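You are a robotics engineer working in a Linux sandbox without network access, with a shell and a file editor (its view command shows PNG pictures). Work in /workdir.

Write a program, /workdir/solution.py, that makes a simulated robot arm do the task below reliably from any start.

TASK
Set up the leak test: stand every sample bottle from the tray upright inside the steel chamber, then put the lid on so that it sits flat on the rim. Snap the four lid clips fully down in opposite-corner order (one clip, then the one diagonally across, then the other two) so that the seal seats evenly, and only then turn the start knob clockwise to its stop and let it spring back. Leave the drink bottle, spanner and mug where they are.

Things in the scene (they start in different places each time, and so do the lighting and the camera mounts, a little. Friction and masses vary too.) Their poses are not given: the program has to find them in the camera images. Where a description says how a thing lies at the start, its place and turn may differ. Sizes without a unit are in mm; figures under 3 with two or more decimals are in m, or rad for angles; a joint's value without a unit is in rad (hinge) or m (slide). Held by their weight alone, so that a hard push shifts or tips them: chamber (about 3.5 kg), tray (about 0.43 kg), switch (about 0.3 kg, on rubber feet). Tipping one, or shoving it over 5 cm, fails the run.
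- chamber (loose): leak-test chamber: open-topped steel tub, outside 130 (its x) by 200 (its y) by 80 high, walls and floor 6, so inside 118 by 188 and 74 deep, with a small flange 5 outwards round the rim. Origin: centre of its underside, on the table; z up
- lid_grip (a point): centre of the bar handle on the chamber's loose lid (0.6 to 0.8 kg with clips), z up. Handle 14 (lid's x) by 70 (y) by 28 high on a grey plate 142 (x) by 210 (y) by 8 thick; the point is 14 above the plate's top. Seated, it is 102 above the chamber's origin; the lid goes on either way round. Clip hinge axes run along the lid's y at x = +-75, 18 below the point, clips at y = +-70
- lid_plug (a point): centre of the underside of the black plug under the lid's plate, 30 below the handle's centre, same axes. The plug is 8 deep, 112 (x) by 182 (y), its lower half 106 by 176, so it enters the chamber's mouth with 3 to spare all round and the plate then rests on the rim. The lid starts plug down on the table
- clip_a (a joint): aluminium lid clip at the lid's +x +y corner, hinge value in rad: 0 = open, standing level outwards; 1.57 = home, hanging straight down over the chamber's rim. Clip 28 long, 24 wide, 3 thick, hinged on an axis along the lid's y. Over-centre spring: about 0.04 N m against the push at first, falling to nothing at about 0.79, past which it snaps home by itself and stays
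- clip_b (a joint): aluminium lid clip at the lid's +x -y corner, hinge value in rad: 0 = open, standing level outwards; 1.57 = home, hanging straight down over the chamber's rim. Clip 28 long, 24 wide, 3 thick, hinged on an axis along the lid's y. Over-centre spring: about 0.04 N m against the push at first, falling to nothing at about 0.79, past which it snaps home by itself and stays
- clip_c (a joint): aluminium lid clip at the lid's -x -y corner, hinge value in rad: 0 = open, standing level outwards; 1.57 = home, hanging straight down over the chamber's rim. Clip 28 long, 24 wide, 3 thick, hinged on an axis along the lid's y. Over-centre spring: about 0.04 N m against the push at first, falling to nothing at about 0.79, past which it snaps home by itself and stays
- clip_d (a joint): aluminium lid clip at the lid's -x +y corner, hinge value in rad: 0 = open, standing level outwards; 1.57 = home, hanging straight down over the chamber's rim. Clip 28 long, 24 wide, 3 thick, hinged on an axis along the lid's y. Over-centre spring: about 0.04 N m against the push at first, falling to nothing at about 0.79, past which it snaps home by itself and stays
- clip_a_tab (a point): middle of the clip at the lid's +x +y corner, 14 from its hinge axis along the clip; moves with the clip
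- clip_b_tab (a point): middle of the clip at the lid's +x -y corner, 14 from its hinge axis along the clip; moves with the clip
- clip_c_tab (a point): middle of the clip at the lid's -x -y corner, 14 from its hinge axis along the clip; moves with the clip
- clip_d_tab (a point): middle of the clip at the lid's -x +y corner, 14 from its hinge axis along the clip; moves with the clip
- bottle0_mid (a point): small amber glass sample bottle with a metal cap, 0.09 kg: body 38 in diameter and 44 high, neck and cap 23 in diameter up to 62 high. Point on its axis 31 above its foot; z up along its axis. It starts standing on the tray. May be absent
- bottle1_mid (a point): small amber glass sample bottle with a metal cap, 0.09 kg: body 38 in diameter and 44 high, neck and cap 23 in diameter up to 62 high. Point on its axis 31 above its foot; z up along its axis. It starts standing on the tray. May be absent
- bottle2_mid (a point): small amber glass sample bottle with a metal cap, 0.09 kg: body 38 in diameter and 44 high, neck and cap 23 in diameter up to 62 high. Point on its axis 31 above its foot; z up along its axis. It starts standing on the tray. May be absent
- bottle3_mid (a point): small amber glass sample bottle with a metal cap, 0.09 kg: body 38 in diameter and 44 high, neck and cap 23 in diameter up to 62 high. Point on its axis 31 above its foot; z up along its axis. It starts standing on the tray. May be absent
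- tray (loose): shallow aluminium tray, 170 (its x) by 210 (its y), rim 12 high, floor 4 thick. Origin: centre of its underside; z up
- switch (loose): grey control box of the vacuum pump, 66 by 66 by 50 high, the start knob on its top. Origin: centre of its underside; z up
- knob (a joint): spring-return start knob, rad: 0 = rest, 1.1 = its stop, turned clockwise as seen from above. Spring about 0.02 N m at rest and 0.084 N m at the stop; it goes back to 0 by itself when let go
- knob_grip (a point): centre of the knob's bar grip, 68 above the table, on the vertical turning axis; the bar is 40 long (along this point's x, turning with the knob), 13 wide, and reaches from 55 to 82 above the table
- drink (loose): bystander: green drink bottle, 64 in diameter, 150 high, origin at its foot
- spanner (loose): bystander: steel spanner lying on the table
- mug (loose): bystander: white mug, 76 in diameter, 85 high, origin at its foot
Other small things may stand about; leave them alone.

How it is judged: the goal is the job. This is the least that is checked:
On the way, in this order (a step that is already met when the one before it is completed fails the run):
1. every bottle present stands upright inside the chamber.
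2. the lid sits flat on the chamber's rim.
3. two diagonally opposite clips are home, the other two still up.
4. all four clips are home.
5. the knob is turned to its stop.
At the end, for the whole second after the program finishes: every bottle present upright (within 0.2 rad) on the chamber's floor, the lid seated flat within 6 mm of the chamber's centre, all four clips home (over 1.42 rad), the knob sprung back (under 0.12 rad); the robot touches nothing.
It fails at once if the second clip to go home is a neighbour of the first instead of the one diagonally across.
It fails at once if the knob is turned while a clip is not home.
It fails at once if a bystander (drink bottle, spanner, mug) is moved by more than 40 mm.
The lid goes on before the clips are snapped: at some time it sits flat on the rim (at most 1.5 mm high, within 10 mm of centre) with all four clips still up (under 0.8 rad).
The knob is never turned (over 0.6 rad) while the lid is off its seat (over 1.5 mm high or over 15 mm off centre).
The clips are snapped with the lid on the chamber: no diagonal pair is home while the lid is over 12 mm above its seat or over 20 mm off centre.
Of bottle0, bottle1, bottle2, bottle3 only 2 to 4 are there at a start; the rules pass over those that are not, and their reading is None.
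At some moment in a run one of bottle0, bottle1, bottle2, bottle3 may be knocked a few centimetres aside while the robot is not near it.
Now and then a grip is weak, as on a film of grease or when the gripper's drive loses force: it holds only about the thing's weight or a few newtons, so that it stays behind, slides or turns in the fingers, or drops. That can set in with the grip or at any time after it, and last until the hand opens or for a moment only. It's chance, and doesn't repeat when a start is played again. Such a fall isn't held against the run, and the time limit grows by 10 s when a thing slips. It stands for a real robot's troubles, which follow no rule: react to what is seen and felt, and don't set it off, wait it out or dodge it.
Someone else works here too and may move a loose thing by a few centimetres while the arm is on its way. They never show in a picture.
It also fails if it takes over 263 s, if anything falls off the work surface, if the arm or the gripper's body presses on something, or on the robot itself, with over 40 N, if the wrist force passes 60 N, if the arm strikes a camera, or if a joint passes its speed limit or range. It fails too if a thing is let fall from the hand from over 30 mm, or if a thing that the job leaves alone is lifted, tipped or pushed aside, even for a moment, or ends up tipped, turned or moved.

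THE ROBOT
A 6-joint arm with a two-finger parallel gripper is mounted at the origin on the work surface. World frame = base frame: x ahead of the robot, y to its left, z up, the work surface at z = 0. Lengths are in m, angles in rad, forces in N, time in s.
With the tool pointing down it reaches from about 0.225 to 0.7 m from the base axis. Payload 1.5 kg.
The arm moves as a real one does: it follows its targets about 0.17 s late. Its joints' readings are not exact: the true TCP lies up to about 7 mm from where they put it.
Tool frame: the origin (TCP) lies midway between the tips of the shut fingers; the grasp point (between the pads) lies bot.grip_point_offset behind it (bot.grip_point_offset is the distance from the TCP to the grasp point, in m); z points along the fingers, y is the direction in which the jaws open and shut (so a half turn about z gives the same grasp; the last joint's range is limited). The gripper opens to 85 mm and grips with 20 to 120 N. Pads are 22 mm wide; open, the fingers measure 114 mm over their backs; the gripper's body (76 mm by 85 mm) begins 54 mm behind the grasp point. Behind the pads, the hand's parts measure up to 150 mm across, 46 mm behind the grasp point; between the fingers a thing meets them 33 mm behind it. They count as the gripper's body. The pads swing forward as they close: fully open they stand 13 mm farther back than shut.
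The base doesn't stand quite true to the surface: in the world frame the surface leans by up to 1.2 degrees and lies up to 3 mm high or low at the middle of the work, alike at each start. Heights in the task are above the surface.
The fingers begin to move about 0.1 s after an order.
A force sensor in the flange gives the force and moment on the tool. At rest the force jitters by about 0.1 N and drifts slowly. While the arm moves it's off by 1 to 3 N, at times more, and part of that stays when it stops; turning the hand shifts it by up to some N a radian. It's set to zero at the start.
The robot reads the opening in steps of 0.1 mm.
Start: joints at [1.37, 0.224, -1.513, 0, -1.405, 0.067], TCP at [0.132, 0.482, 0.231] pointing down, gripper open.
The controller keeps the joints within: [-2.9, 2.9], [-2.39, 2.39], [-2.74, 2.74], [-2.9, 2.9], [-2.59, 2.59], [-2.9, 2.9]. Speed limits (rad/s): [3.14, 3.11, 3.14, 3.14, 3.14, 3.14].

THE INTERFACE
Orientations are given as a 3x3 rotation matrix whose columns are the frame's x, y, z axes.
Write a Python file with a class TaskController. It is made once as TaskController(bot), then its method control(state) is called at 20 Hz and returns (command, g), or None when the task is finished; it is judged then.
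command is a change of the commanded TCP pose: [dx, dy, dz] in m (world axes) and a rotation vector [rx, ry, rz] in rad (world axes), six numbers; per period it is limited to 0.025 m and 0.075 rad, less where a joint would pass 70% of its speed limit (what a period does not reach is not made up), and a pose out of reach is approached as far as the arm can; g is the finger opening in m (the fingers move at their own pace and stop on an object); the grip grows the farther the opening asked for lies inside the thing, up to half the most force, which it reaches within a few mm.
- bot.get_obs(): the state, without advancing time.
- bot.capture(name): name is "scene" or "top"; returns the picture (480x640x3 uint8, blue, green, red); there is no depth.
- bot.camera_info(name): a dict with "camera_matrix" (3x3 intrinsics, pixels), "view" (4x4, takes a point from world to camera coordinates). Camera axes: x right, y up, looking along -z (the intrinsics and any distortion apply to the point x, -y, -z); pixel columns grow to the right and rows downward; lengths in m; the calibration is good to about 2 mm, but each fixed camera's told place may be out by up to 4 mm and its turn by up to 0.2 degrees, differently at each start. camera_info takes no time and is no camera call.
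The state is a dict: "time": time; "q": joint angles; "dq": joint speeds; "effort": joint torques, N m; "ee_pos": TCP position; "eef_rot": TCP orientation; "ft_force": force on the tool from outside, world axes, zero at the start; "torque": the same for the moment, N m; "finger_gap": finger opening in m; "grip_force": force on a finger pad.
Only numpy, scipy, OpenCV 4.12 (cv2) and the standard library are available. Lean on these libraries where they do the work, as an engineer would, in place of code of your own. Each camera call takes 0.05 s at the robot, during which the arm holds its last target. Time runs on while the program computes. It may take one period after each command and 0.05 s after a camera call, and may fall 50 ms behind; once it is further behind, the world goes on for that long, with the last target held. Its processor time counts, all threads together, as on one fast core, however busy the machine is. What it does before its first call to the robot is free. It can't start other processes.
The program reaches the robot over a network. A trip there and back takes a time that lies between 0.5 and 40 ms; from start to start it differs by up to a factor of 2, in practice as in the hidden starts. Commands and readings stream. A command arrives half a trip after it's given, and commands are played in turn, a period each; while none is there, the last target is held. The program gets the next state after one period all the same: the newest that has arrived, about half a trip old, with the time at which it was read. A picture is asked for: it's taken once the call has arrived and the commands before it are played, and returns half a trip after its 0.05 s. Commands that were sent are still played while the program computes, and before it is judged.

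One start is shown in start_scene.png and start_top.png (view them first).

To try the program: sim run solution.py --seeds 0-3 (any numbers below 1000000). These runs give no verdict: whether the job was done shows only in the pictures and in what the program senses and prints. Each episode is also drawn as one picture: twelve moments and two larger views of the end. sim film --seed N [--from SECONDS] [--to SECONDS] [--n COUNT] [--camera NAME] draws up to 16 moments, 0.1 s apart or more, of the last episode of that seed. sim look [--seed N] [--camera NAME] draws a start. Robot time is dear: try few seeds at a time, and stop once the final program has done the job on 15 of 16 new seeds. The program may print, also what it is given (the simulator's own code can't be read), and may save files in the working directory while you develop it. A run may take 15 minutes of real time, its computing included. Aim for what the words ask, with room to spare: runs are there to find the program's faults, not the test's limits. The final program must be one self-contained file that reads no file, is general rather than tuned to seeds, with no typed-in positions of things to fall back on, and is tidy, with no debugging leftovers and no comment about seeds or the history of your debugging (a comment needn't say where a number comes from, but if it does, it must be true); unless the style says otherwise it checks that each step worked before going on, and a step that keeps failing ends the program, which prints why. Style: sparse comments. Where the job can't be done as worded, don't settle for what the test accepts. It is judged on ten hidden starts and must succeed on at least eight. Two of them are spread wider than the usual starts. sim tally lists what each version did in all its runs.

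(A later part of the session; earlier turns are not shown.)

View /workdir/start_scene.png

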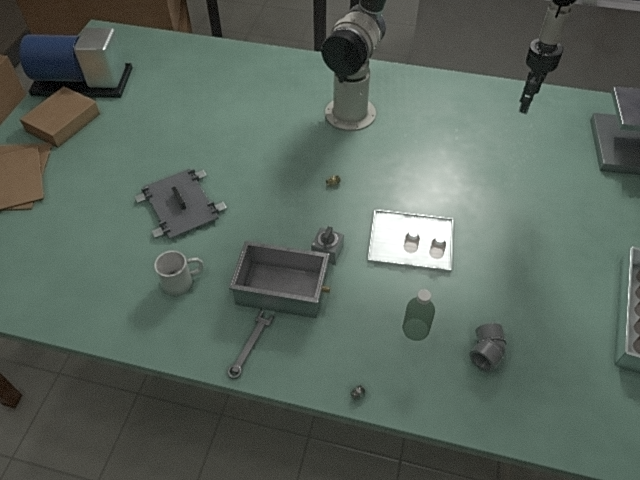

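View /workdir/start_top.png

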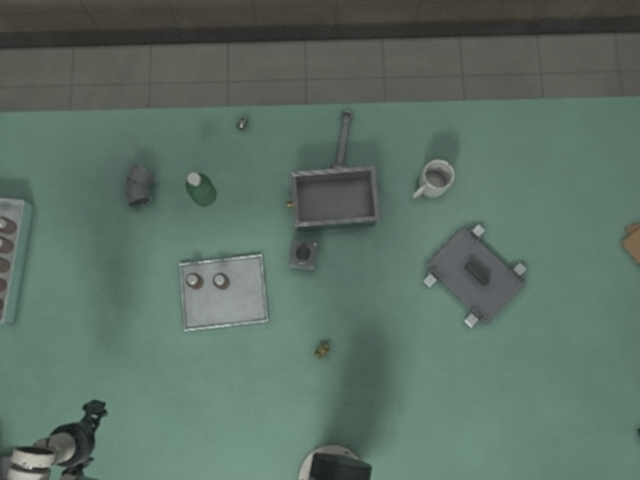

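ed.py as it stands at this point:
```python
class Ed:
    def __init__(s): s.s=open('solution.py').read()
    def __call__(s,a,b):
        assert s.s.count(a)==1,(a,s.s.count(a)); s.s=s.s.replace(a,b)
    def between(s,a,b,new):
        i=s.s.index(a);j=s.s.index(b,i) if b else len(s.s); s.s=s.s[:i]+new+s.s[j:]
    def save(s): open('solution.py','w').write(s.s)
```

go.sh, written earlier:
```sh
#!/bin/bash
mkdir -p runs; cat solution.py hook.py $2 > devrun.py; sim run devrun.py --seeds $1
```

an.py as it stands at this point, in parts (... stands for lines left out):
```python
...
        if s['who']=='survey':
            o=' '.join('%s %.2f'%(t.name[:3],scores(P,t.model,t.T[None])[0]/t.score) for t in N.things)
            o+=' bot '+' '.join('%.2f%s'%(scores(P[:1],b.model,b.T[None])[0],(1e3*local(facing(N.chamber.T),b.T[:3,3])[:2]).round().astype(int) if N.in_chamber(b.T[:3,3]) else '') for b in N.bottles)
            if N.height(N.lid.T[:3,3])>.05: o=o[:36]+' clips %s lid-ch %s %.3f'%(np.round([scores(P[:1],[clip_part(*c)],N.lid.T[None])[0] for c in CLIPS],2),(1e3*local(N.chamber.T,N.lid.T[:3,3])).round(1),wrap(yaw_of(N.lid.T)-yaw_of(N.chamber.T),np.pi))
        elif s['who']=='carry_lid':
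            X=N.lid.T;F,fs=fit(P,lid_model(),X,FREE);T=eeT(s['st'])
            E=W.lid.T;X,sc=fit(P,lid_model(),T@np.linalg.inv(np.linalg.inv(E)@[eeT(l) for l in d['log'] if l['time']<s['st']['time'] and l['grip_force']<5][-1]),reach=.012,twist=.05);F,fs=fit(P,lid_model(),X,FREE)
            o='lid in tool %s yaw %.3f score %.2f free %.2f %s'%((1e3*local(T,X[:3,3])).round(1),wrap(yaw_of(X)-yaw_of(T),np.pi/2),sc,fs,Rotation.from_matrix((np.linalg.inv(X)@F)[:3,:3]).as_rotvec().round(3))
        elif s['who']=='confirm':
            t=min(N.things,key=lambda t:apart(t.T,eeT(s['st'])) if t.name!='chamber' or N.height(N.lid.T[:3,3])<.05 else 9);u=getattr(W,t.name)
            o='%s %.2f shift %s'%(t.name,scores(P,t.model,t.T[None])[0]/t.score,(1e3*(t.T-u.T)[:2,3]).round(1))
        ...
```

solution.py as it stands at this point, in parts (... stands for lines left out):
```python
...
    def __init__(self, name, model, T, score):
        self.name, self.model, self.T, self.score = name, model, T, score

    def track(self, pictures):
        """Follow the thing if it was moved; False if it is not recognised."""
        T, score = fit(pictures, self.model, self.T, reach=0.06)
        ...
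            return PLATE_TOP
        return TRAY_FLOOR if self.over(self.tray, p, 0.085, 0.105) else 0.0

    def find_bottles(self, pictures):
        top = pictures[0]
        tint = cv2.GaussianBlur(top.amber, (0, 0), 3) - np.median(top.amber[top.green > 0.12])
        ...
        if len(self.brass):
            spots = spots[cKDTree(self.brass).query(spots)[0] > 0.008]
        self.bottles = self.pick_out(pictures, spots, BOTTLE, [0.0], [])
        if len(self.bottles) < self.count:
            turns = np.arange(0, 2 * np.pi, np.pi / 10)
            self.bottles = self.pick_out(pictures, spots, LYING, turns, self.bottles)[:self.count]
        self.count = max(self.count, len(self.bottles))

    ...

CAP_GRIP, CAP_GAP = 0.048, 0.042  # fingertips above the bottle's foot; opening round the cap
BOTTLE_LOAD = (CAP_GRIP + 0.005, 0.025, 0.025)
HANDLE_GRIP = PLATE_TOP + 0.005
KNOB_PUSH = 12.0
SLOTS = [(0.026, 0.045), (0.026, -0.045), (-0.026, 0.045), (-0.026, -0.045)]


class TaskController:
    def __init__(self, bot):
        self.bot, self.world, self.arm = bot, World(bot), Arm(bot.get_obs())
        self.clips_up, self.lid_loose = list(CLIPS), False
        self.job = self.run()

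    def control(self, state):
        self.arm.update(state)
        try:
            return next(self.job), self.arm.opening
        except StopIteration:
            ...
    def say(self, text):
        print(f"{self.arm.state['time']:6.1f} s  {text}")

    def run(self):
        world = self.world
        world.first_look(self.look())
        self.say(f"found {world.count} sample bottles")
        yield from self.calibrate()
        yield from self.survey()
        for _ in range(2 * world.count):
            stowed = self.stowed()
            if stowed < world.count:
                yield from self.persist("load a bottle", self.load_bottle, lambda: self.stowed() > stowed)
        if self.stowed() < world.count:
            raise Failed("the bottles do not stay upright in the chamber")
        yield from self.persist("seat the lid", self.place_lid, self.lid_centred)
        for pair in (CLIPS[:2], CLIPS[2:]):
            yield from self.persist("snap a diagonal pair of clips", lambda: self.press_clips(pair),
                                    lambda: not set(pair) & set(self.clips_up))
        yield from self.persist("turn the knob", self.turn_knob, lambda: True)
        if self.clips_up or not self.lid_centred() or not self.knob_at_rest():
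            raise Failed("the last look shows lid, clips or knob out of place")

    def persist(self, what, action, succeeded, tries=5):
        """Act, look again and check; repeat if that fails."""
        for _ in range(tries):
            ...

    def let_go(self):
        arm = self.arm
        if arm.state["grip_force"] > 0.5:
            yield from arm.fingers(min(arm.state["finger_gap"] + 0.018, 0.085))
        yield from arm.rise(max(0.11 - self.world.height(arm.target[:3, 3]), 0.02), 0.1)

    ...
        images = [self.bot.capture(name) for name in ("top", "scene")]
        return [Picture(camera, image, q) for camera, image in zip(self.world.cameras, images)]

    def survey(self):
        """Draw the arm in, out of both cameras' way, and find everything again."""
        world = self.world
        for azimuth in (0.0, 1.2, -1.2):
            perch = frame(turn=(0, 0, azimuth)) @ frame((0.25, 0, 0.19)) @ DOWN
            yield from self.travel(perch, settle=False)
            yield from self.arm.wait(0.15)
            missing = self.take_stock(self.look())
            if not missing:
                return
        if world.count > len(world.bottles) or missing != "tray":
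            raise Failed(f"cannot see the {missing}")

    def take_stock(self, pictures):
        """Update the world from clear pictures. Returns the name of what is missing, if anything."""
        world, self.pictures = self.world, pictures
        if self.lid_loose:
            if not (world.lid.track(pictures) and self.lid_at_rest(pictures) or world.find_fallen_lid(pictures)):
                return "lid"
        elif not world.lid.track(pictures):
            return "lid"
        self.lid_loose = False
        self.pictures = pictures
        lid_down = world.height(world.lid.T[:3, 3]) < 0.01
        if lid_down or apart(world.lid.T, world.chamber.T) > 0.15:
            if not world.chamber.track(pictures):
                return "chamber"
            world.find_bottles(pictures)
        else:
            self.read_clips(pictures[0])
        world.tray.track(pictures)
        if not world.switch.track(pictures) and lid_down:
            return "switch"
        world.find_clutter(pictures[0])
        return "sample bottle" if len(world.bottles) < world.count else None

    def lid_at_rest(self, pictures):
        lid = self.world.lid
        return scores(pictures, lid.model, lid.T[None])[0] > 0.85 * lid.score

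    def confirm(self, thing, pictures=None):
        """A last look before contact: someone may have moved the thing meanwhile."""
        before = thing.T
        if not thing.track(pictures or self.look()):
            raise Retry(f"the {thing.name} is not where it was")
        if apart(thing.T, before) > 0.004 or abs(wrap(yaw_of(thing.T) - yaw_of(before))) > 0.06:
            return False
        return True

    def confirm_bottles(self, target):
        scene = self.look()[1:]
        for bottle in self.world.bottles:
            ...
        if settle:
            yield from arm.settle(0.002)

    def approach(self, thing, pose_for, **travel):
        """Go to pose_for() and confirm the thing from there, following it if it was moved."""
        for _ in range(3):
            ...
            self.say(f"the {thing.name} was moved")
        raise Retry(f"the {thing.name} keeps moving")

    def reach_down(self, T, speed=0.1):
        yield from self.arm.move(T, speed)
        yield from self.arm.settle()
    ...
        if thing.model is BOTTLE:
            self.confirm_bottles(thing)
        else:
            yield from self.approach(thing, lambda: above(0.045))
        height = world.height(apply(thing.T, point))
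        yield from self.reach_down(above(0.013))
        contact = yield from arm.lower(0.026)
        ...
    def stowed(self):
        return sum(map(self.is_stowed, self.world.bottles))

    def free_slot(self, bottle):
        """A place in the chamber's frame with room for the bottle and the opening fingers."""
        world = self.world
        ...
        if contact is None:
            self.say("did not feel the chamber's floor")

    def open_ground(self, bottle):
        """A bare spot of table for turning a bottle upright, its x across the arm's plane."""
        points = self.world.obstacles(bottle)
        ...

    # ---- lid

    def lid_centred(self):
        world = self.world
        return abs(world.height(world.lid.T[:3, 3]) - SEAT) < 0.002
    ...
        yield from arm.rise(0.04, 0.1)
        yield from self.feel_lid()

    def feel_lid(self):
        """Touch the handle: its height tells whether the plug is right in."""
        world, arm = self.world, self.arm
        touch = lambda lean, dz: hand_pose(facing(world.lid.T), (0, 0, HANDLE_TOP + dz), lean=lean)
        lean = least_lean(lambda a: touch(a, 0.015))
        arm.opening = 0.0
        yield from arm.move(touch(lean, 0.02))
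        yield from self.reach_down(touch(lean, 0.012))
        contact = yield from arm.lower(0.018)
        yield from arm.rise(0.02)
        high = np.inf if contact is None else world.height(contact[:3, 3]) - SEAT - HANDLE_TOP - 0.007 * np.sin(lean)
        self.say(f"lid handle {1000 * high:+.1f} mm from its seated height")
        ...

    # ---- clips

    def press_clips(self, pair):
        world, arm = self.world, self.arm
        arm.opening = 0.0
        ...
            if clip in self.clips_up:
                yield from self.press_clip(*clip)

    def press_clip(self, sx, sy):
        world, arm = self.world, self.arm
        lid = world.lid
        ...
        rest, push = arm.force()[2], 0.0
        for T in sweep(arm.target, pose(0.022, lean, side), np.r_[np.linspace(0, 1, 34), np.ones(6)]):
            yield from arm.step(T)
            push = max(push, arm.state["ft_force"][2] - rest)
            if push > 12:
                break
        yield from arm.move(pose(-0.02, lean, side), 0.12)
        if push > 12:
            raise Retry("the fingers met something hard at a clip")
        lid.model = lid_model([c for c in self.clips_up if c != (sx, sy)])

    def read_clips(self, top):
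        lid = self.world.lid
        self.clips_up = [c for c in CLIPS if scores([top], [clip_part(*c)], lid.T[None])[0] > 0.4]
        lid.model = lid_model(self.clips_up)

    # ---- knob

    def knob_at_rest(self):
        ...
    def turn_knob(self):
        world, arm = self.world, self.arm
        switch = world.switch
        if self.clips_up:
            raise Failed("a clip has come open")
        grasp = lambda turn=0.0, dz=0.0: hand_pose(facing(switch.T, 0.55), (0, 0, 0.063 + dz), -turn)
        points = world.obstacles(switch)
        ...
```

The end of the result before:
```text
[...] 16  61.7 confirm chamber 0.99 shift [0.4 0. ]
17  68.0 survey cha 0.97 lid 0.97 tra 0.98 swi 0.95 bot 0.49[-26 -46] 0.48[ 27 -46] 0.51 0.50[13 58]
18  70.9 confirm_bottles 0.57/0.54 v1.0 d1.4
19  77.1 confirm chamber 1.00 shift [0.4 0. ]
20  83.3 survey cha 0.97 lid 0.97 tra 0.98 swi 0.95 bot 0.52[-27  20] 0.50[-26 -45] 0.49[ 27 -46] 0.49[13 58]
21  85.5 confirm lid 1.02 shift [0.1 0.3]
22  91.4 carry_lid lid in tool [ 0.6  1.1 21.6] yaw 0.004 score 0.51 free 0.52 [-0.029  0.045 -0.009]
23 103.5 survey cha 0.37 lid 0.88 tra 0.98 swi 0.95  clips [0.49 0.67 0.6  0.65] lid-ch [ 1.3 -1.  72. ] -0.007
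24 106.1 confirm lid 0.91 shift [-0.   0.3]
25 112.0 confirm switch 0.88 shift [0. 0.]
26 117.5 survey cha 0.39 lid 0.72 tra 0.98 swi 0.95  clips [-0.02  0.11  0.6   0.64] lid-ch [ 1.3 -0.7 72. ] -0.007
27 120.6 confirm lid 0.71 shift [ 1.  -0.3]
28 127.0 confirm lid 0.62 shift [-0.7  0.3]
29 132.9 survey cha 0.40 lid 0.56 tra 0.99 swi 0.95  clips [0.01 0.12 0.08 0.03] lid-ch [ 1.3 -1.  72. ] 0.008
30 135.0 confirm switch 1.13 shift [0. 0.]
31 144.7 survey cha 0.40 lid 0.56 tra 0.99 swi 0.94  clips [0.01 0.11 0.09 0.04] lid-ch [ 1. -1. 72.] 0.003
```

```bash
cd /workdir; cat > t6.py <<'E'
from an import *
T=[]
for k,i in((1,21),(1,23),(1,24),(1,29),(2,19),(2,21)):
    d=load(k);s,W,I,P=shot(d,i);N=world(d,d['shots'][i+1]['world']);X=N.lid.T;m=lid_model()
    if s['who']=='carry_lid':
        E=W.lid.T;X,sc=fit(P,m,eeT(s['st'])@np.linalg.inv(np.linalg.inv(E)@[eeT(l) for l in d['log'] if l['time']<s['st']['time'] and l['grip_force']<5][-1]),reach=.012,twist=.05)
    if k==2 and i==19: m=CHAMBER;X=N.chamber.T;print(local(W.chamber.T,X[:3,3]),yaw_of(X)-yaw_of(W.chamber.T))
    T+=[crop(V,p,im,m,X,r=60,k=5,z=.016 if m is not CHAMBER else .08) for p,im in zip(P,I)]
sheet('o.png',T[:6],3);sheet('o2.png',T[6:],3)
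E
python3 t6.py
```

View /workdir/pics/o.png

View /workdir/pics/o2.png

```text
[ 0.0004 -0.004  -0.    ] 0.011094016132801643
```

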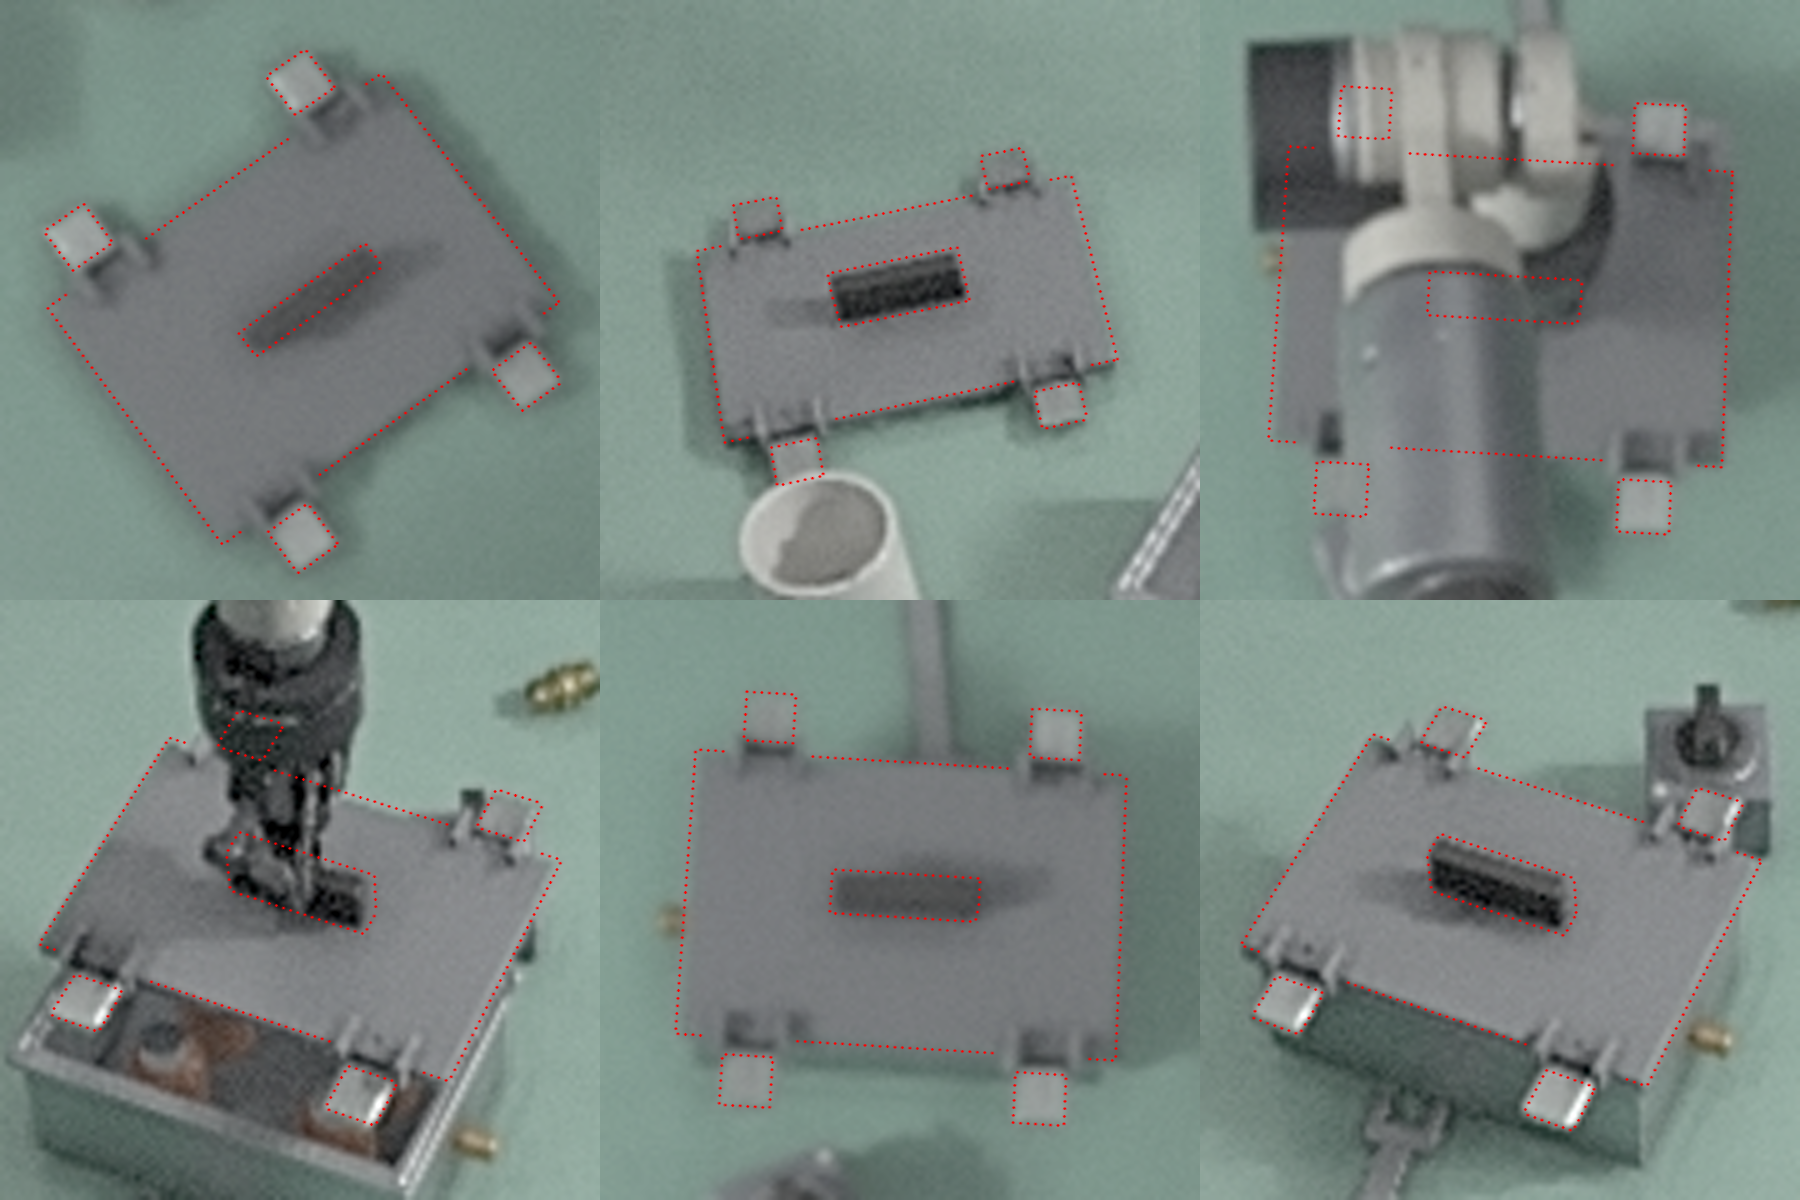

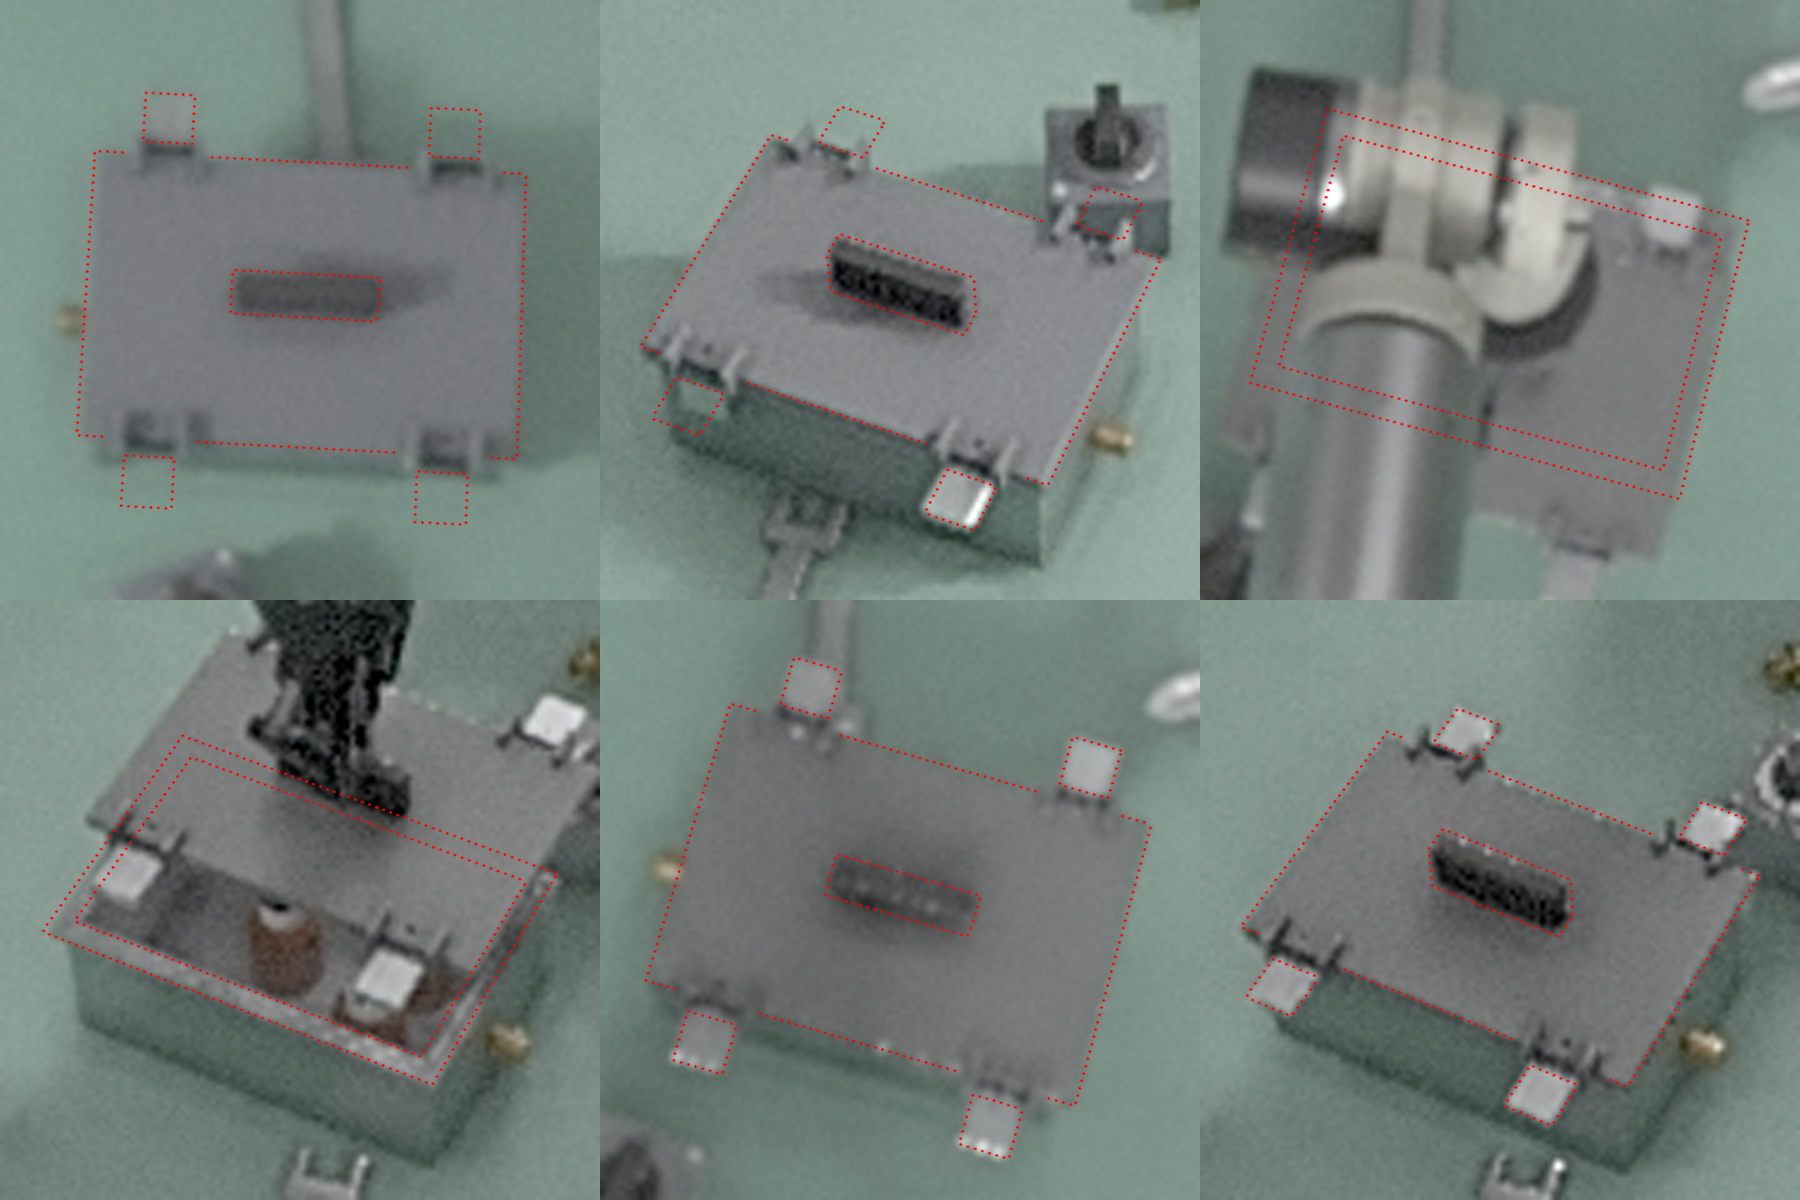

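```bash
cd /workdir; python3 - <<'E'
from ed import Ed
r=Ed()
r.between("    def track(self","    def hull(",'''    def locate(self, pictures):
        """Its pose and score in these pictures, or None if it is not recognised."""
        T, score = fit(pictures, self.model, self.T, reach=0.06)
        if apart(T, self.T) > 0.004 or score < 0.85 * self.score:
            T, score = max((T, score), fit(pictures, self.model, self.T, reach=0.08, twist=0.4),
                           key=lambda f: f[1])
        return (T, score) if score > 0.62 * self.score else None

    def track(self, pictures):
        found = self.locate(pictures)
        if found:
            self.T = found[0]
        return bool(found)

''')
r("def find_bottles(self, pictures):","def find_bottles(self, pictures, in_hand=0):")
r("""        if len(self.bottles) < self.count:""","""        if len(self.bottles) < self.count - in_hand:""")
r("self.bottles)[:self.count]","self.bottles)[:self.count - in_hand]")
r.between("class TaskController","    def control(",'''class TaskController:
    def __init__(self, bot):
        self.bot, self.world, self.arm = bot, World(bot), Arm(bot.get_obs())
        self.pictures, self.lid_loose = None, False
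        self.clip_marks = {}  # how clearly each clip showed while it was up
        self.clip_pushes = {clip: [] for clip in CLIPS}  # for each press, whether it pushed back
        self.job = self.run()

''')
r.between("    def run(self):","    def persist(",'''    def run(self):
        world = self.world
        world.first_look(self.look())
        self.say(f"found {world.count} sample bottles")
        yield from self.calibrate()
        yield from self.survey()
        yield from self.fill_chamber()
        yield from self.persist("seat the lid", self.place_lid, self.lid_seated)
        self.clip_marks = {clip: self.clip_mark(clip) for clip in CLIPS}
        for pair in (CLIPS[:2], CLIPS[2:]):
            yield from self.persist("snap a diagonal pair of clips", lambda: self.press_clips(pair),
                                    lambda: all(map(self.clip_home, pair)))
        yield from self.persist("turn the knob", self.turn_knob, self.knob_at_rest, tries=3)
        if not (self.lid_seated() and all(map(self.clip_home, CLIPS))):
            raise Failed("the last look shows the lid or a clip out of place")

''')
r("""        if arm.state["grip_force"] > 0.5:
""","""        if arm.state["grip_force"] > 0.5 and arm.opening < arm.state["finger_gap"]:
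""")
r.between("    def survey(","    def confirm_bottles(",'''    def survey(self):
        """Draw the arm in, out of both cameras' way, and find everything again."""
        for azimuth in (0.0, 1.2, -1.2):
            perch = frame(turn=(0, 0, azimuth)) @ frame((0.25, 0, 0.19)) @ DOWN
            yield from self.travel(perch, load=BOTTLE_LOAD if self.arm.held else None, settle=False)
            yield from self.arm.wait(0.15)
            self.pictures = self.look()
            missing = self.take_stock(self.pictures)
            if not missing:
                return
        raise Failed(f"cannot see {missing}")

    def take_stock(self, pictures):
        """Update the world from clear pictures. Returns what is missing, if anything."""
        world, in_hand = self.world, int(bool(self.arm.held))
        lid, chamber, before, seated = world.lid, world.chamber, world.lid.T, self.lid_seated()
        if not (world.find_fallen_lid(pictures) if self.lid_loose else lid.track(pictures)):
            return "the lid"
        if seated and not self.lid_loose and apart(lid.T, before) > 0.005:
            chamber.T = lid.T @ frame((0, 0, -SEAT))
        self.lid_loose = False
        world.tray.track(pictures)
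        if not world.switch.track(pictures):
            return "the switch"
        if not self.chamber_covered():
            if not chamber.track(pictures):
                return "the chamber"
            world.find_bottles(pictures, in_hand)
            if len(world.bottles) + in_hand < world.count:
                return "every sample bottle"
        world.find_clutter(pictures[0])
        return None

    def moved(self, thing, pictures):
        """A last look before contact. The hand hides some of the thing, so small shifts are ignored."""
        found = thing.locate(pictures)
        if not found:
            return None
        T = found[0]
        if apart(T, thing.T) < 0.006 and abs(wrap(yaw_of(T) - yaw_of(thing.T))) < 0.1:
            return False
        self.say(f"the {thing.name} has moved {1000 * apart(T, thing.T):.0f} mm")
        thing.T = T
        return True

''')
r.between("    def approach(","    def reach_down(",'''    def approach(self, thing, pose_for, load=None):
        """Go to pose_for() and check the thing from there: someone may have moved it meanwhile."""
        for _ in range(4):
            yield from self.travel(pose_for(), load)
            moved, before = self.moved(thing, self.look()), thing.T
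            if moved is None:
                yield from self.survey()
                if apart(thing.T, before) < 0.006:
                    yield from self.travel(pose_for(), load)
                    return
            elif not moved:
                return
        raise Failed(f"the {thing.name} keeps moving")

''')
r("""            yield from self.approach(thing, lambda: above(0.045))
""","""            yield from self.approach(thing, lambda: above(0.045))
""")
r.between("    def free_slot(","    def open_ground(",'''    def fill_chamber(self):
        for _ in range(2 * self.world.count):
            stowed = self.stowed()
            if stowed == self.world.count:
                return
            yield from self.persist("load a bottle", self.load_bottle, lambda: self.stowed() > stowed)
        raise Failed("the bottles do not stay upright in the chamber")

    def free_slot(self):
        """A place in the chamber's frame with room for the bottle and the opening fingers."""
        chamber, points = facing(self.world.chamber.T), self.world.obstacles()

        def room(slot):
            T = hand_pose(chamber, (*slot, CHAMBER_FLOOR + CAP_GRIP))
            return clearance(points, T, CAP_GAP, (CAP_GRIP, BOTTLE_R, BOTTLE_R))

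        slot = next((s for s in SLOTS if room(s) > 0.007), None)
        if slot is None:
            slot = max(grid(span(0.032, 0.004), span(0.052, 0.004)), key=room)
            if room(slot) < 0.001:
                raise Failed("no room is left in the chamber")
        return slot

    def load_bottle(self):
        world, arm = self.world, self.arm
        fallen = [b for b in world.bottles if b.model is LYING]
        if fallen:
            yield from self.stand_up(fallen[0])
            yield from self.survey()
        waiting = [b for b in world.bottles if b.model is BOTTLE and not self.is_stowed(b)]
        if not waiting:
            raise Retry("no bottle stands ready")

        over = lambda dz, lean: hand_pose(facing(world.chamber.T), (*slot, CHAMBER_FLOOR + CAP_GRIP + dz), lean=lean)
        slot = self.free_slot()
        lean = least_lean(lambda a: over(0.1, a))
        options = []
        for bottle in waiting:
            points = world.obstacles(bottle)
            outwards = np.arctan2(bottle.T[1, 3], bottle.T[0, 3]) - yaw_of(bottle.T)
            for spin in span(1.6, 0.2):
                T = hand_pose(bottle.T, (0, 0, CAP_GRIP), outwards + spin, lean)
                merit = min(clearance(points, T, CAP_GAP), 0.018) - 0.002 * abs(spin)
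                options.append((merit - max(stretch(T) - EASY_STRETCH, 0), bottle, T))
        _, bottle, grasp = max(options, key=lambda o: o[0])

        arm.opening = CAP_GAP
        yield from self.travel(raised(grasp, 0.05))
        self.confirm_bottles(bottle)
        yield from self.reach_down(grasp)
        yield from arm.grip(2 * CAP_R)
        world.bottles.remove(bottle)
        yield from arm.rise(0.03, 0.1)

        for _ in range(3):
            yield from self.approach(world.chamber, lambda: over(0.095, lean), BOTTLE_LOAD)
            if not self.stowed():
                break
            # Feel the way past the caps and shoulders of the others, in case one was knocked here.
            yield from self.reach_down(over(BOTTLE_H + 0.006, lean))
            if (yield from arm.lower(0.028, speed=0.011)) is None:
                break
            self.say("something is in the way in the chamber")
            yield from arm.rise(0.04)
            yield from self.survey()
            slot = self.free_slot()
        else:
            raise Failed("the way into the chamber stays blocked")
        yield from self.reach_down(over(0.017, lean), 0.12)
        contact = yield from arm.lower(0.024, force=2.5, speed=0.008)
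        yield from arm.fingers(CAP_GAP)
        yield from arm.rise(0.05, 0.12)
        if contact is None:
            self.say("did not feel the chamber's floor")

''')
r.between("    def lid_centred(","    def feel_lid(",'''    def chamber_covered(self):
        world = self.world
        return world.height(world.lid.T[:3, 3]) > 0.01 and apart(world.lid.T, world.chamber.T) < 0.17

    def lid_seated(self):
        world = self.world
        return abs(world.height(world.lid.T[:3, 3]) - SEAT) < 0.002 and apart(world.lid.T, world.chamber.T) < 0.006

    def seat(self):
        return facing(self.world.chamber.T) @ frame((0, 0, SEAT))

    def place_lid(self):
        world, arm, lid = self.world, self.arm, self.world.lid
        if not self.chamber_covered():
            yield from self.fill_chamber()
        # Out of upright reach the handle is taken by its ends, so that the hand can lean outwards.
        lean = least_lean(lambda a: hand_pose(self.seat(), (0, 0, HANDLE_GRIP + 0.025), lean=a))
        yaw, width, gap = (0, 0.070, 0.085) if lean else (np.pi / 2, 0.014, 0.045)
        tip = HANDLE_GRIP + (0.011 * np.sin(lean) - 0.007 if lean else 0)  # wide open, the pads stand back
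        grasp = lambda: hand_pose(facing(lid.T @ frame(turn=(0, 0, yaw))), (0, 0, tip), lean=lean)

        arm.opening = gap
        yield from self.approach(lid, lambda: grasp() @ frame((0, 0, -0.06)))
        yield from self.reach_down(grasp())
        yield from arm.grip(width)
        in_hand = np.linalg.inv(lid.T) @ arm.pose()
        self.lid_loose = True
        try:
            yield from self.lift_lid(in_hand)
            in_hand, slipped = yield from self.bring_lid(in_hand)
            yield from self.lower_lid(in_hand, search=not slipped)
        finally:
            lid.T = arm.pose() @ np.linalg.inv(in_hand)
        yield from arm.fingers(min(width + 0.025, 0.085))
        yield from arm.rise(0.04, 0.1)
        yield from self.feel_lid()
        lid.T, self.lid_loose = world.pose(lid.T[:2, 3], yaw_of(lid.T), SEAT), False
        world.chamber.T = lid.T @ frame((0, 0, -SEAT)) if apart(lid.T, world.chamber.T) < 0.006 else world.chamber.T

    def over_seat(self, in_hand, offset):
        """The hand's pose that holds the lid at this offset from its seat, the easier way round."""
        poses = [self.seat() @ frame(offset, (0, 0, a)) @ in_hand for a in (0, np.pi)]
        return max(poses, key=lambda T: np.cos(yaw_of(T) - np.arctan2(T[1, 3], T[0, 3])))

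    def lift_lid(self, in_hand):
        world, arm = self.world, self.arm
        yield from arm.rise(0.03, 0.06)
        if world.lid.T[2, 2] < np.cos(0.05):
            yield from arm.rise(0.05)
            T = arm.target @ np.linalg.inv(in_hand)
            yield from arm.move(world.pose(T[:2, 3], yaw_of(T), world.height(T[:3, 3])) @ in_hand)

    def bring_lid(self, in_hand):
        """Hold the lid short of the chamber, and look where both of them are."""
        world, arm, lid = self.world, self.arm, self.world.lid
        slipped, short = False, 0.10
        for _ in range(4):
            yield from self.travel(self.over_seat(in_hand, (-short, 0, 0.045)), LID_LOAD, without=[lid])
            pictures, hand = self.look(), arm.pose()
            lid.T, slid = self.lid_in_hand(pictures, hand, in_hand)
            in_hand, slipped = np.linalg.inv(lid.T) @ hand, slipped or slid
            for picture in pictures:
                picture.hide(lid.hull())
            moved = self.moved(world.chamber, pictures)
            if moved is False:
                return in_hand, slipped
            short = 0.17 if moved is None else 0.10
        raise Failed("cannot make out the chamber past the lid")

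    def lid_in_hand(self, pictures, hand, in_hand):
        """The held lid's pose, and whether it has slid down or tipped between the pads."""
        model, expected = self.world.lid.model, hand @ np.linalg.inv(in_hand)
        along = 1 if abs(in_hand[0, 1]) > 0.7 else 0
        pivot = expected @ frame((0, 0, 0.035))
        moves = np.zeros((13 * 21, 6))
        moves[:, [2, 4 - along]] = grid(np.arange(13) * -0.002, span(0.3, 0.03))
        poses = nudged(pivot, moves) @ frame((0, 0, -0.035))
        T = poses[scores(pictures, model, poses, 1.2, expected).argmax()]
        T, score = fit(pictures, model, T, (along, 2, 4 - along))
        level, level_score = fit(pictures, model, expected)
        shift = np.linalg.inv(expected) @ T
        if (shift[2, 3] < -0.004 or shift[2, 2] < np.cos(0.05)) and score > level_score:
            self.say("the lid has slipped in the fingers")
            return T, True
        return level, False

    def lower_lid(self, in_hand, search):
        """Feel the plug into the mouth, trying round about if it catches on the rim."""
        world, arm = self.world, self.arm
        offsets = [(0, 0)] + search * [(0, 0.004), (0, -0.004), (0.004, 0), (-0.004, 0), (0, 0)]
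        yield from arm.move(self.over_seat(in_hand, (0, 0, 0.04)), 0.2)
        for i, offset in enumerate(offsets):
            if i:
                yield from arm.rise(0.008, 0.05)
            yield from self.reach_down(self.over_seat(in_hand, (*offset, 0.012 if i else 0.017)), 0.06)
            yield from arm.lower(0.024, force=6, speed=0.006)
            high = world.height((arm.pose() @ np.linalg.inv(in_hand))[:3, 3]) - SEAT
            self.say(f"the lid rests {1000 * high:+.1f} mm from its seat")
            if high < 0.0015:
                return

''')
r("""        touch = lambda lean, dz: hand_pose(facing(world.lid.T), (0, 0, HANDLE_TOP + dz), lean=lean)
        lean = least_lean(lambda a: touch(a, 0.015))
        arm.opening = 0.0
        yield from arm.move(touch(lean, 0.02))
        yield from self.reach_down(touch(lean, 0.012))
        contact = yield from arm.lower(0.018)
""","""        across = facing(world.pose(world.lid.T[:2, 3], yaw_of(world.lid.T), SEAT + HANDLE_TOP))
        lean = least_lean(lambda a: hand_pose(across, (0, 0, 0.02), lean=a))
        if not lean:
            across = facing(across @ frame(turn=(0, 0, np.pi / 2)))
        arm.opening = 0.0
        yield from arm.move(hand_pose(across, (0, 0, 0.02), lean=lean))
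        yield from self.reach_down(hand_pose(across, (0, 0, 0.014), lean=lean))
        contact = yield from arm.lower(0.02)
""")
r("""        if not lean:
            across = facing(across @ frame(turn=(0, 0, np.pi / 2)))
""","")
r.between("    def press_clips(","    def press_clip(",'''    def clip_mark(self, clip):
        return scores(self.pictures[:1], [clip_part(*clip)._replace(cue=GREY)], self.world.lid.T[None])[0]

    def clip_home(self, clip):
        """Pressed, and either gone from the top picture or no longer pushing back."""
        pushes = self.clip_pushes[clip]
        gone = self.clip_mark(clip) < 0.55 * self.clip_marks[clip]
        return bool(pushes) and (gone or (any(pushes) and not pushes[-1]))

    def press_clips(self, pair):
        self.arm.opening = 0.0
        for clip in [c for c in pair if not self.clip_home(c)]:
            yield from self.press_clip(*clip)

''')
r("""            push = max(push, arm.state["ft_force"][2] - rest)
            if push > 12:
                break
""","""            push = max(push, arm.force()[2] - rest)
            if push > 6:
                break
""")
r("""        if push > 12:
            raise Retry("the fingers met something hard at a clip")
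        lid.model = lid_model([c for c in self.clips_up if c != (sx, sy)])
""","""        if push > 6:
            raise Retry("the fingers met something hard at a clip")
        self.clip_pushes[sx, sy].append(push > 1.0)
        self.say(f"clip pushed back with {push:.1f} N")
        lid.model = lid_model([c for c in CLIPS if not self.clip_pushes[c]])
""")
r.between("    def read_clips(","    # ---- knob","")
r("""        if self.clips_up:
            raise Failed("a clip has come open")""","""        if not (self.lid_seated() and all(map(self.clip_home, CLIPS))):
            raise Failed("the lid or a clip is out of place, so the knob must not be turned")""")
r("HANDLE_GRIP = PLATE_TOP + 0.005\n","HANDLE_GRIP = PLATE_TOP + 0.005\nLID_LOAD = (HANDLE_GRIP + 0.012, 0.107, 0.107)\n")
r("""        world.chamber.T = lid.T @ frame((0, 0, -SEAT)) if apart(lid.T, world.chamber.T) < 0.006 else world.chamber.T
""","")
r("""        if seated and not self.lid_loose and apart(lid.T, before) > 0.005:""","""        if seated and not self.lid_loose and apart(lid.T, before) > 0.008:""")
r("""        thing.T = T
        return True
""","""        if thing is self.world.lid and self.lid_seated():
            self.world.chamber.T = T @ frame((0, 0, -SEAT))
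        thing.T = T
        return True
""")
r.save()
s=open('an.py').read().replace("'carry_lid'","'bring_lid'").replace("s['who']=='confirm':","s['who']=='approach':").replace("scores(P[:1],[clip_part(*c)],","scores(P[:1],[clip_part(*c)._replace(cue=GREY)],")
open('an.py','w').write(s)
E
./go.sh 1; ./go.sh 12;./go.sh 14; python3 an.py 4 5 6 | grep -v -e probe -e confirm_b
```

```text
seed 1: ran (153.57 s, 1.57 s of it while the program computed)
  peaks (forces smoothed over 0.04 s; joint_speed as a share of its limit): {'wrist_N': 19.84, 'joint_speed': 0.42}; upsets: ['bottle2 knocked at 53.1 s']
  printed:
    /workdir/runs/r004.pkl
       0.0 s  found 4 sample bottles
      19.4 s  calibrated, largest misfit 1.3 sigma
      36.2 s  load a bottle: ok
      54.0 s  load a bottle: ok
      72.4 s  load a bottle: ok
      89.9 s  load a bottle: ok
     104.9 s  the lid rests +0.2 mm from its seat
     111.1 s  lid handle +0.3 mm from its seated height
     112.8 s  seat the lid: ok
     118.5 s  clip pushed back with 2.6 N
     124.5 s  clip pushed back with 1.9 N
     126.9 s  snap a diagonal pair of clips: ok
     132.5 s  clip pushed back with 3.0 N
     138.4 s  clip pushed back with 2.5 N
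     140.7 s  snap a diagonal pair of clips: ok
     149.2 s  knob turned 1.13 rad, torque jump 0.09 N m
     152.0 s  turn the knob: ok
     152.0 s  done
seed 1 drawn, picture: /workdir/pics/film_24_1.png
1 run
seed 12: ran (159.27 s, 5.92 s of it while the program computed)
  peaks (forces smoothed over 0.04 s; joint_speed as a share of its limit): {'wrist_N': 19.3, 'joint_speed': 0.42}; upsets: ['bottle1 knocked at 19.5 s']
  printed:
    /workdir/runs/r005.pkl
       0.0 s  found 4 sample bottles
      18.6 s  calibrated, largest misfit 1.3 sigma
      35.3 s  load a bottle: ok
      51.8 s  load a bottle: ok
      69.6 s  load a bottle: ok
      86.3 s  load a bottle: ok
      94.0 s  seat the lid: it slipped out of the fingers
     110.8 s  the lid rests +0.1 mm from its seat
     117.2 s  lid handle +0.1 mm from its seated height
     118.8 s  seat the lid: ok
     125.0 s  clip pushed back with 1.9 N
     130.8 s  clip pushed back with 2.7 N
     132.4 s  snap a diagonal pair of clips: ok
     138.3 s  clip pushed back with 1.7 N
     144.2 s  clip pushed back with 2.3 N
     146.0 s  snap a diagonal pair of clips: ok
     154.3 s  knob turned 1.15 rad, torque jump 0.09 N m
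     157.7 s  turn the knob: ok
     157.7 s  done
seed 12 drawn, picture: /workdir/pics/film_25_12.png
1 run
seed 14: ran (161.07 s, 1.57 s of it while the program computed)
  peaks (forces smoothed over 0.04 s; joint_speed as a share of its limit): {'wrist_N': 18.88, 'joint_speed': 0.41}; upsets: ['bottle3 knocked at 46.0 s']
  printed:
    /workdir/runs/r006.pkl
       0.0 s  found 4 sample bottles
      19.8 s  calibrated, largest misfit 1.5 sigma
      38.2 s  load a bottle: ok
      56.7 s  load a bottle: ok
      75.3 s  load a bottle: ok
      94.9 s  load a bottle: ok
     111.9 s  the lid rests +0.3 mm from its seat
     118.1 s  lid handle +0.1 mm from its seated height
     119.9 s  seat the lid: ok
     125.7 s  clip pushed back with 2.8 N
     131.5 s  clip pushed back with 1.8 N
     134.0 s  snap a diagonal pair of clips: ok
     139.8 s  clip pushed back with 3.3 N
     145.7 s  clip pushed back with 2.7 N
     148.1 s  snap a diagonal pair of clips: ok
     156.5 s  knob turned 1.12 rad, torque jump 0.10 N m
     159.5 s  turn the knob: ok
     159.5 s  done
seed 14 drawn, picture: /workdir/pics/film_26_14.png
1 run
run 4 plane [-0.0005 -0.009  -0.0047]
 4   9.6 approach chamber 1.02 shift [0.9 0.5]
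 6  15.7 approach lid 1.02 shift [-0. -0.]
 7  21.1 survey cha 0.99 lid 0.99 tra 0.99 swi 0.97 bot 0.55 0.53 0.52 0.56
 9  29.5 approach chamber 0.95 shift [0. 0.]
10  36.2 survey cha 1.00 lid 0.99 tra 0.99 swi 0.98 bot 0.53 0.52 0.55 0.49[26 46]
12  44.4 approach chamber 1.03 shift [0. 0.]
13  54.0 survey cha 1.02 lid 0.99 tra 1.00 swi 0.97 bot 0.52 0.56 0.52[-17   3] 0.50[26 46]
15  62.9 approach chamber 1.06 shift [0. 0.]
16  72.4 survey cha 1.04 lid 0.99 tra 1.00 swi 0.97 bot 0.55 0.52[-18   4] 0.51[ 26 -45] 0.50[27 46]
18  80.5 approach chamber 1.09 shift [0. 0.]
19  89.9 survey cha 1.05 lid 0.99 tra 1.00 swi 0.97 bot 0.52[-18   4] 0.51[ 25 -45] 0.49[26 46] 0.43[-32 -52]
20  92.3 approach lid 1.00 shift [0. 0.]
21  99.7 bring_lid lid in tool [ 2.8  2.4 21.7] yaw -0.000 score 0.54 free 0.54 [-0.002  0.004 -0.002]
22 112.8 survey cha 0.35 lid 0.96 tra 1.00 swi 0.92  clips [0.51 0.38 0.46 0.53] lid-ch [-0.7  0.4 72. ] -0.002
23 114.8 approach lid 0.97 shift [0. 0.]
24 120.8 approach lid 0.95 shift [0. 0.]
25 126.9 survey cha 0.38 lid 0.85 tra 1.00 swi 0.92  clips [-0.01  0.08  0.45  0.53] lid-ch [-0.7  0.7 72. ] -0.004
26 128.8 approach switch 0.81 shift [0. 0.]
27 134.7 approach lid 0.76 shift [0. 0.]
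28 140.7 survey cha 0.39 lid 0.71 tra 1.00 swi 0.96  clips [0.01 0.09 0.02 0.02] lid-ch [-0.7  1.  72. ] 0.003
29 142.6 approach switch 0.95 shift [0. 0.]
30 152.0 survey cha 0.39 lid 0.71 tra 1.00 swi 0.96  clips [0.   0.09 0.03 0.01] lid-ch [-0.7  0.7 72. ] 0.005
run 5 plane [-0.0007 -0.0065 -0.0051]
 2   3.6 approach lid 1.00 shift [-0.5 -0. ]
 4   9.5 approach chamber 0.94 shift [0.1 0. ]
 7  20.2 survey cha 1.01 lid 1.00 tra 1.01 swi 1.01 bot 0.59 0.56 0.58 0.57
 9  28.7 approach chamber 1.05 shift [0. 0.]
10  35.3 survey cha 1.01 lid 0.99 tra 1.01 swi 1.02 bot 0.60 0.58 0.57 0.52[31 48]
12  42.3 approach chamber 1.01 shift [0. 0.]
13  51.8 survey cha 1.01 lid 1.00 tra 1.02 swi 1.02 bot 0.59 0.55[ 29 -43] 0.57 0.52[31 48]
15  60.1 approach chamber 0.96 shift [0. 0.]
16  69.6 survey cha 1.02 lid 1.00 tra 1.02 swi 1.01 bot 0.59 0.55[ 28 -44] 0.52[-22  47] 0.52[31 48]
18  77.0 approach chamber 0.98 shift [0. 0.]
19  86.3 survey cha 1.03 lid 0.99 tra 1.02 swi 1.01 bot 0.54[-23 -44] 0.53[-22  47] 0.54[ 29 -44] 0.52[31 48]
20  88.5 approach lid 0.40 shift [-0.6 -0.4]
21  94.0 survey cha 1.03 lid 1.00 tra 1.02 swi 1.01 bot 0.54[-23 -44] 0.53[-22  47] 0.54[ 29 -44] 0.51[31 48]
22 100.4 approach lid 0.99 shift [0. 0.]
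23 105.5 bring_lid lid in tool [-2.3  2.1 21.6] yaw -0.004 score 0.46 free 0.46 [ 0.002 -0.014  0.   ]
24 118.8 survey cha 0.31 lid 1.00 tra 1.02 swi 1.01  clips [0.53 0.57 0.52 0.59] lid-ch [ 0.1 -0.5 72. ] 0.002
25 121.2 approach lid 1.04 shift [0. 0.]
26 127.1 approach switch 0.99 shift [0. 0.]
27 132.4 survey cha 0.34 lid 0.87 tra 1.02 swi 1.01  clips [0.07 0.03 0.51 0.59] lid-ch [-0.2 -0.5 72. ] 0.005
28 134.6 approach lid 0.90 shift [0. 0.]
29 140.4 approach lid 0.76 shift [0. 0.]
30 146.0 survey cha 0.36 lid 0.70 tra 1.02 swi 1.01  clips [ 0.06  0.04  0.16 -0.01] lid-ch [-0.2 -0.2 72. ] 0.007
31 147.7 approach switch 0.97 shift [0. 0.]
32 157.7 survey cha 0.36 lid 0.70 tra 1.02 swi 1.03  clips [ 0.06  0.06  0.17 -0.01] lid-ch [-0.2 -0.2 72. ] 0.007
run 6 plane [-0.0006 -0.007  -0.0049]
 2   3.9 approach lid 1.08 shift [-1.3 -0. ]
 4  10.5 approach chamber 0.95 shift [0.3 0.2]
 7  21.7 survey cha 0.99 lid 1.05 tra 1.03 swi 1.01 bot 0.51 0.51 0.51 0.51
 9  31.5 approach chamber 0.96 shift [0. 0.]
10  38.2 survey cha 1.00 lid 1.05 tra 1.02 swi 1.00 bot 0.51 0.51 0.48[32 47] 0.50
12  47.0 approach chamber 0.98 shift [0. 0.]
13  56.7 survey cha 1.01 lid 1.05 tra 1.03 swi 1.01 bot 0.51 0.51[ 8 76] 0.51 0.49[ 30 -44]
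15  65.7 approach chamber 1.05 shift [0. 0.]
16  75.3 survey cha 1.02 lid 1.05 tra 1.03 swi 1.00 bot 0.51[ 8 75] 0.50[-23 -44] 0.51 0.48[ 31 -44]
18  85.3 approach chamber 1.00 shift [0. 0.]
19  94.9 survey cha 1.03 lid 1.05 tra 1.03 swi 1.01 bot 0.51[ 8 76] 0.50[-22 -45] 0.51[-23  25] 0.48[ 30 -44]
20  97.9 approach lid 1.05 shift [0. 0.]
21 106.7 bring_lid lid in tool [-2.  -1.  21.8] yaw -0.002 score 0.46 free 0.47 [-0.017  0.034 -0.002]
22 119.9 survey cha 0.34 lid 1.00 tra 1.03 swi 0.98  clips [0.5  0.44 0.37 0.48] lid-ch [ 1.3  0.  72. ] -0.007
23 121.9 approach switch 0.95 shift [0. 0.]
24 127.8 approach lid 0.88 shift [0. 0.]
25 134.0 survey cha 0.36 lid 0.85 tra 1.03 swi 0.98  clips [0.01 0.03 0.36 0.48] lid-ch [ 1.3  0.  72. ] -0.007
26 136.1 approach lid 0.82 shift [0. 0.]
27 142.0 approach lid 0.78 shift [0. 0.]
28 148.1 survey cha 0.37 lid 0.72 tra 1.03 swi 0.98  clips [ 0.01  0.03 -0.01 -0.01] lid-ch [ 1.3  0.  72. ] -0.002
29 150.0 approach switch 1.01 shift [0. 0.]
30 159.5 survey cha 0.38 lid 0.72 tra 1.03 swi 1.01  clips [ 0.    0.02 -0.   -0.  ] lid-ch [ 1.3  0.  72. ] -0.002
```

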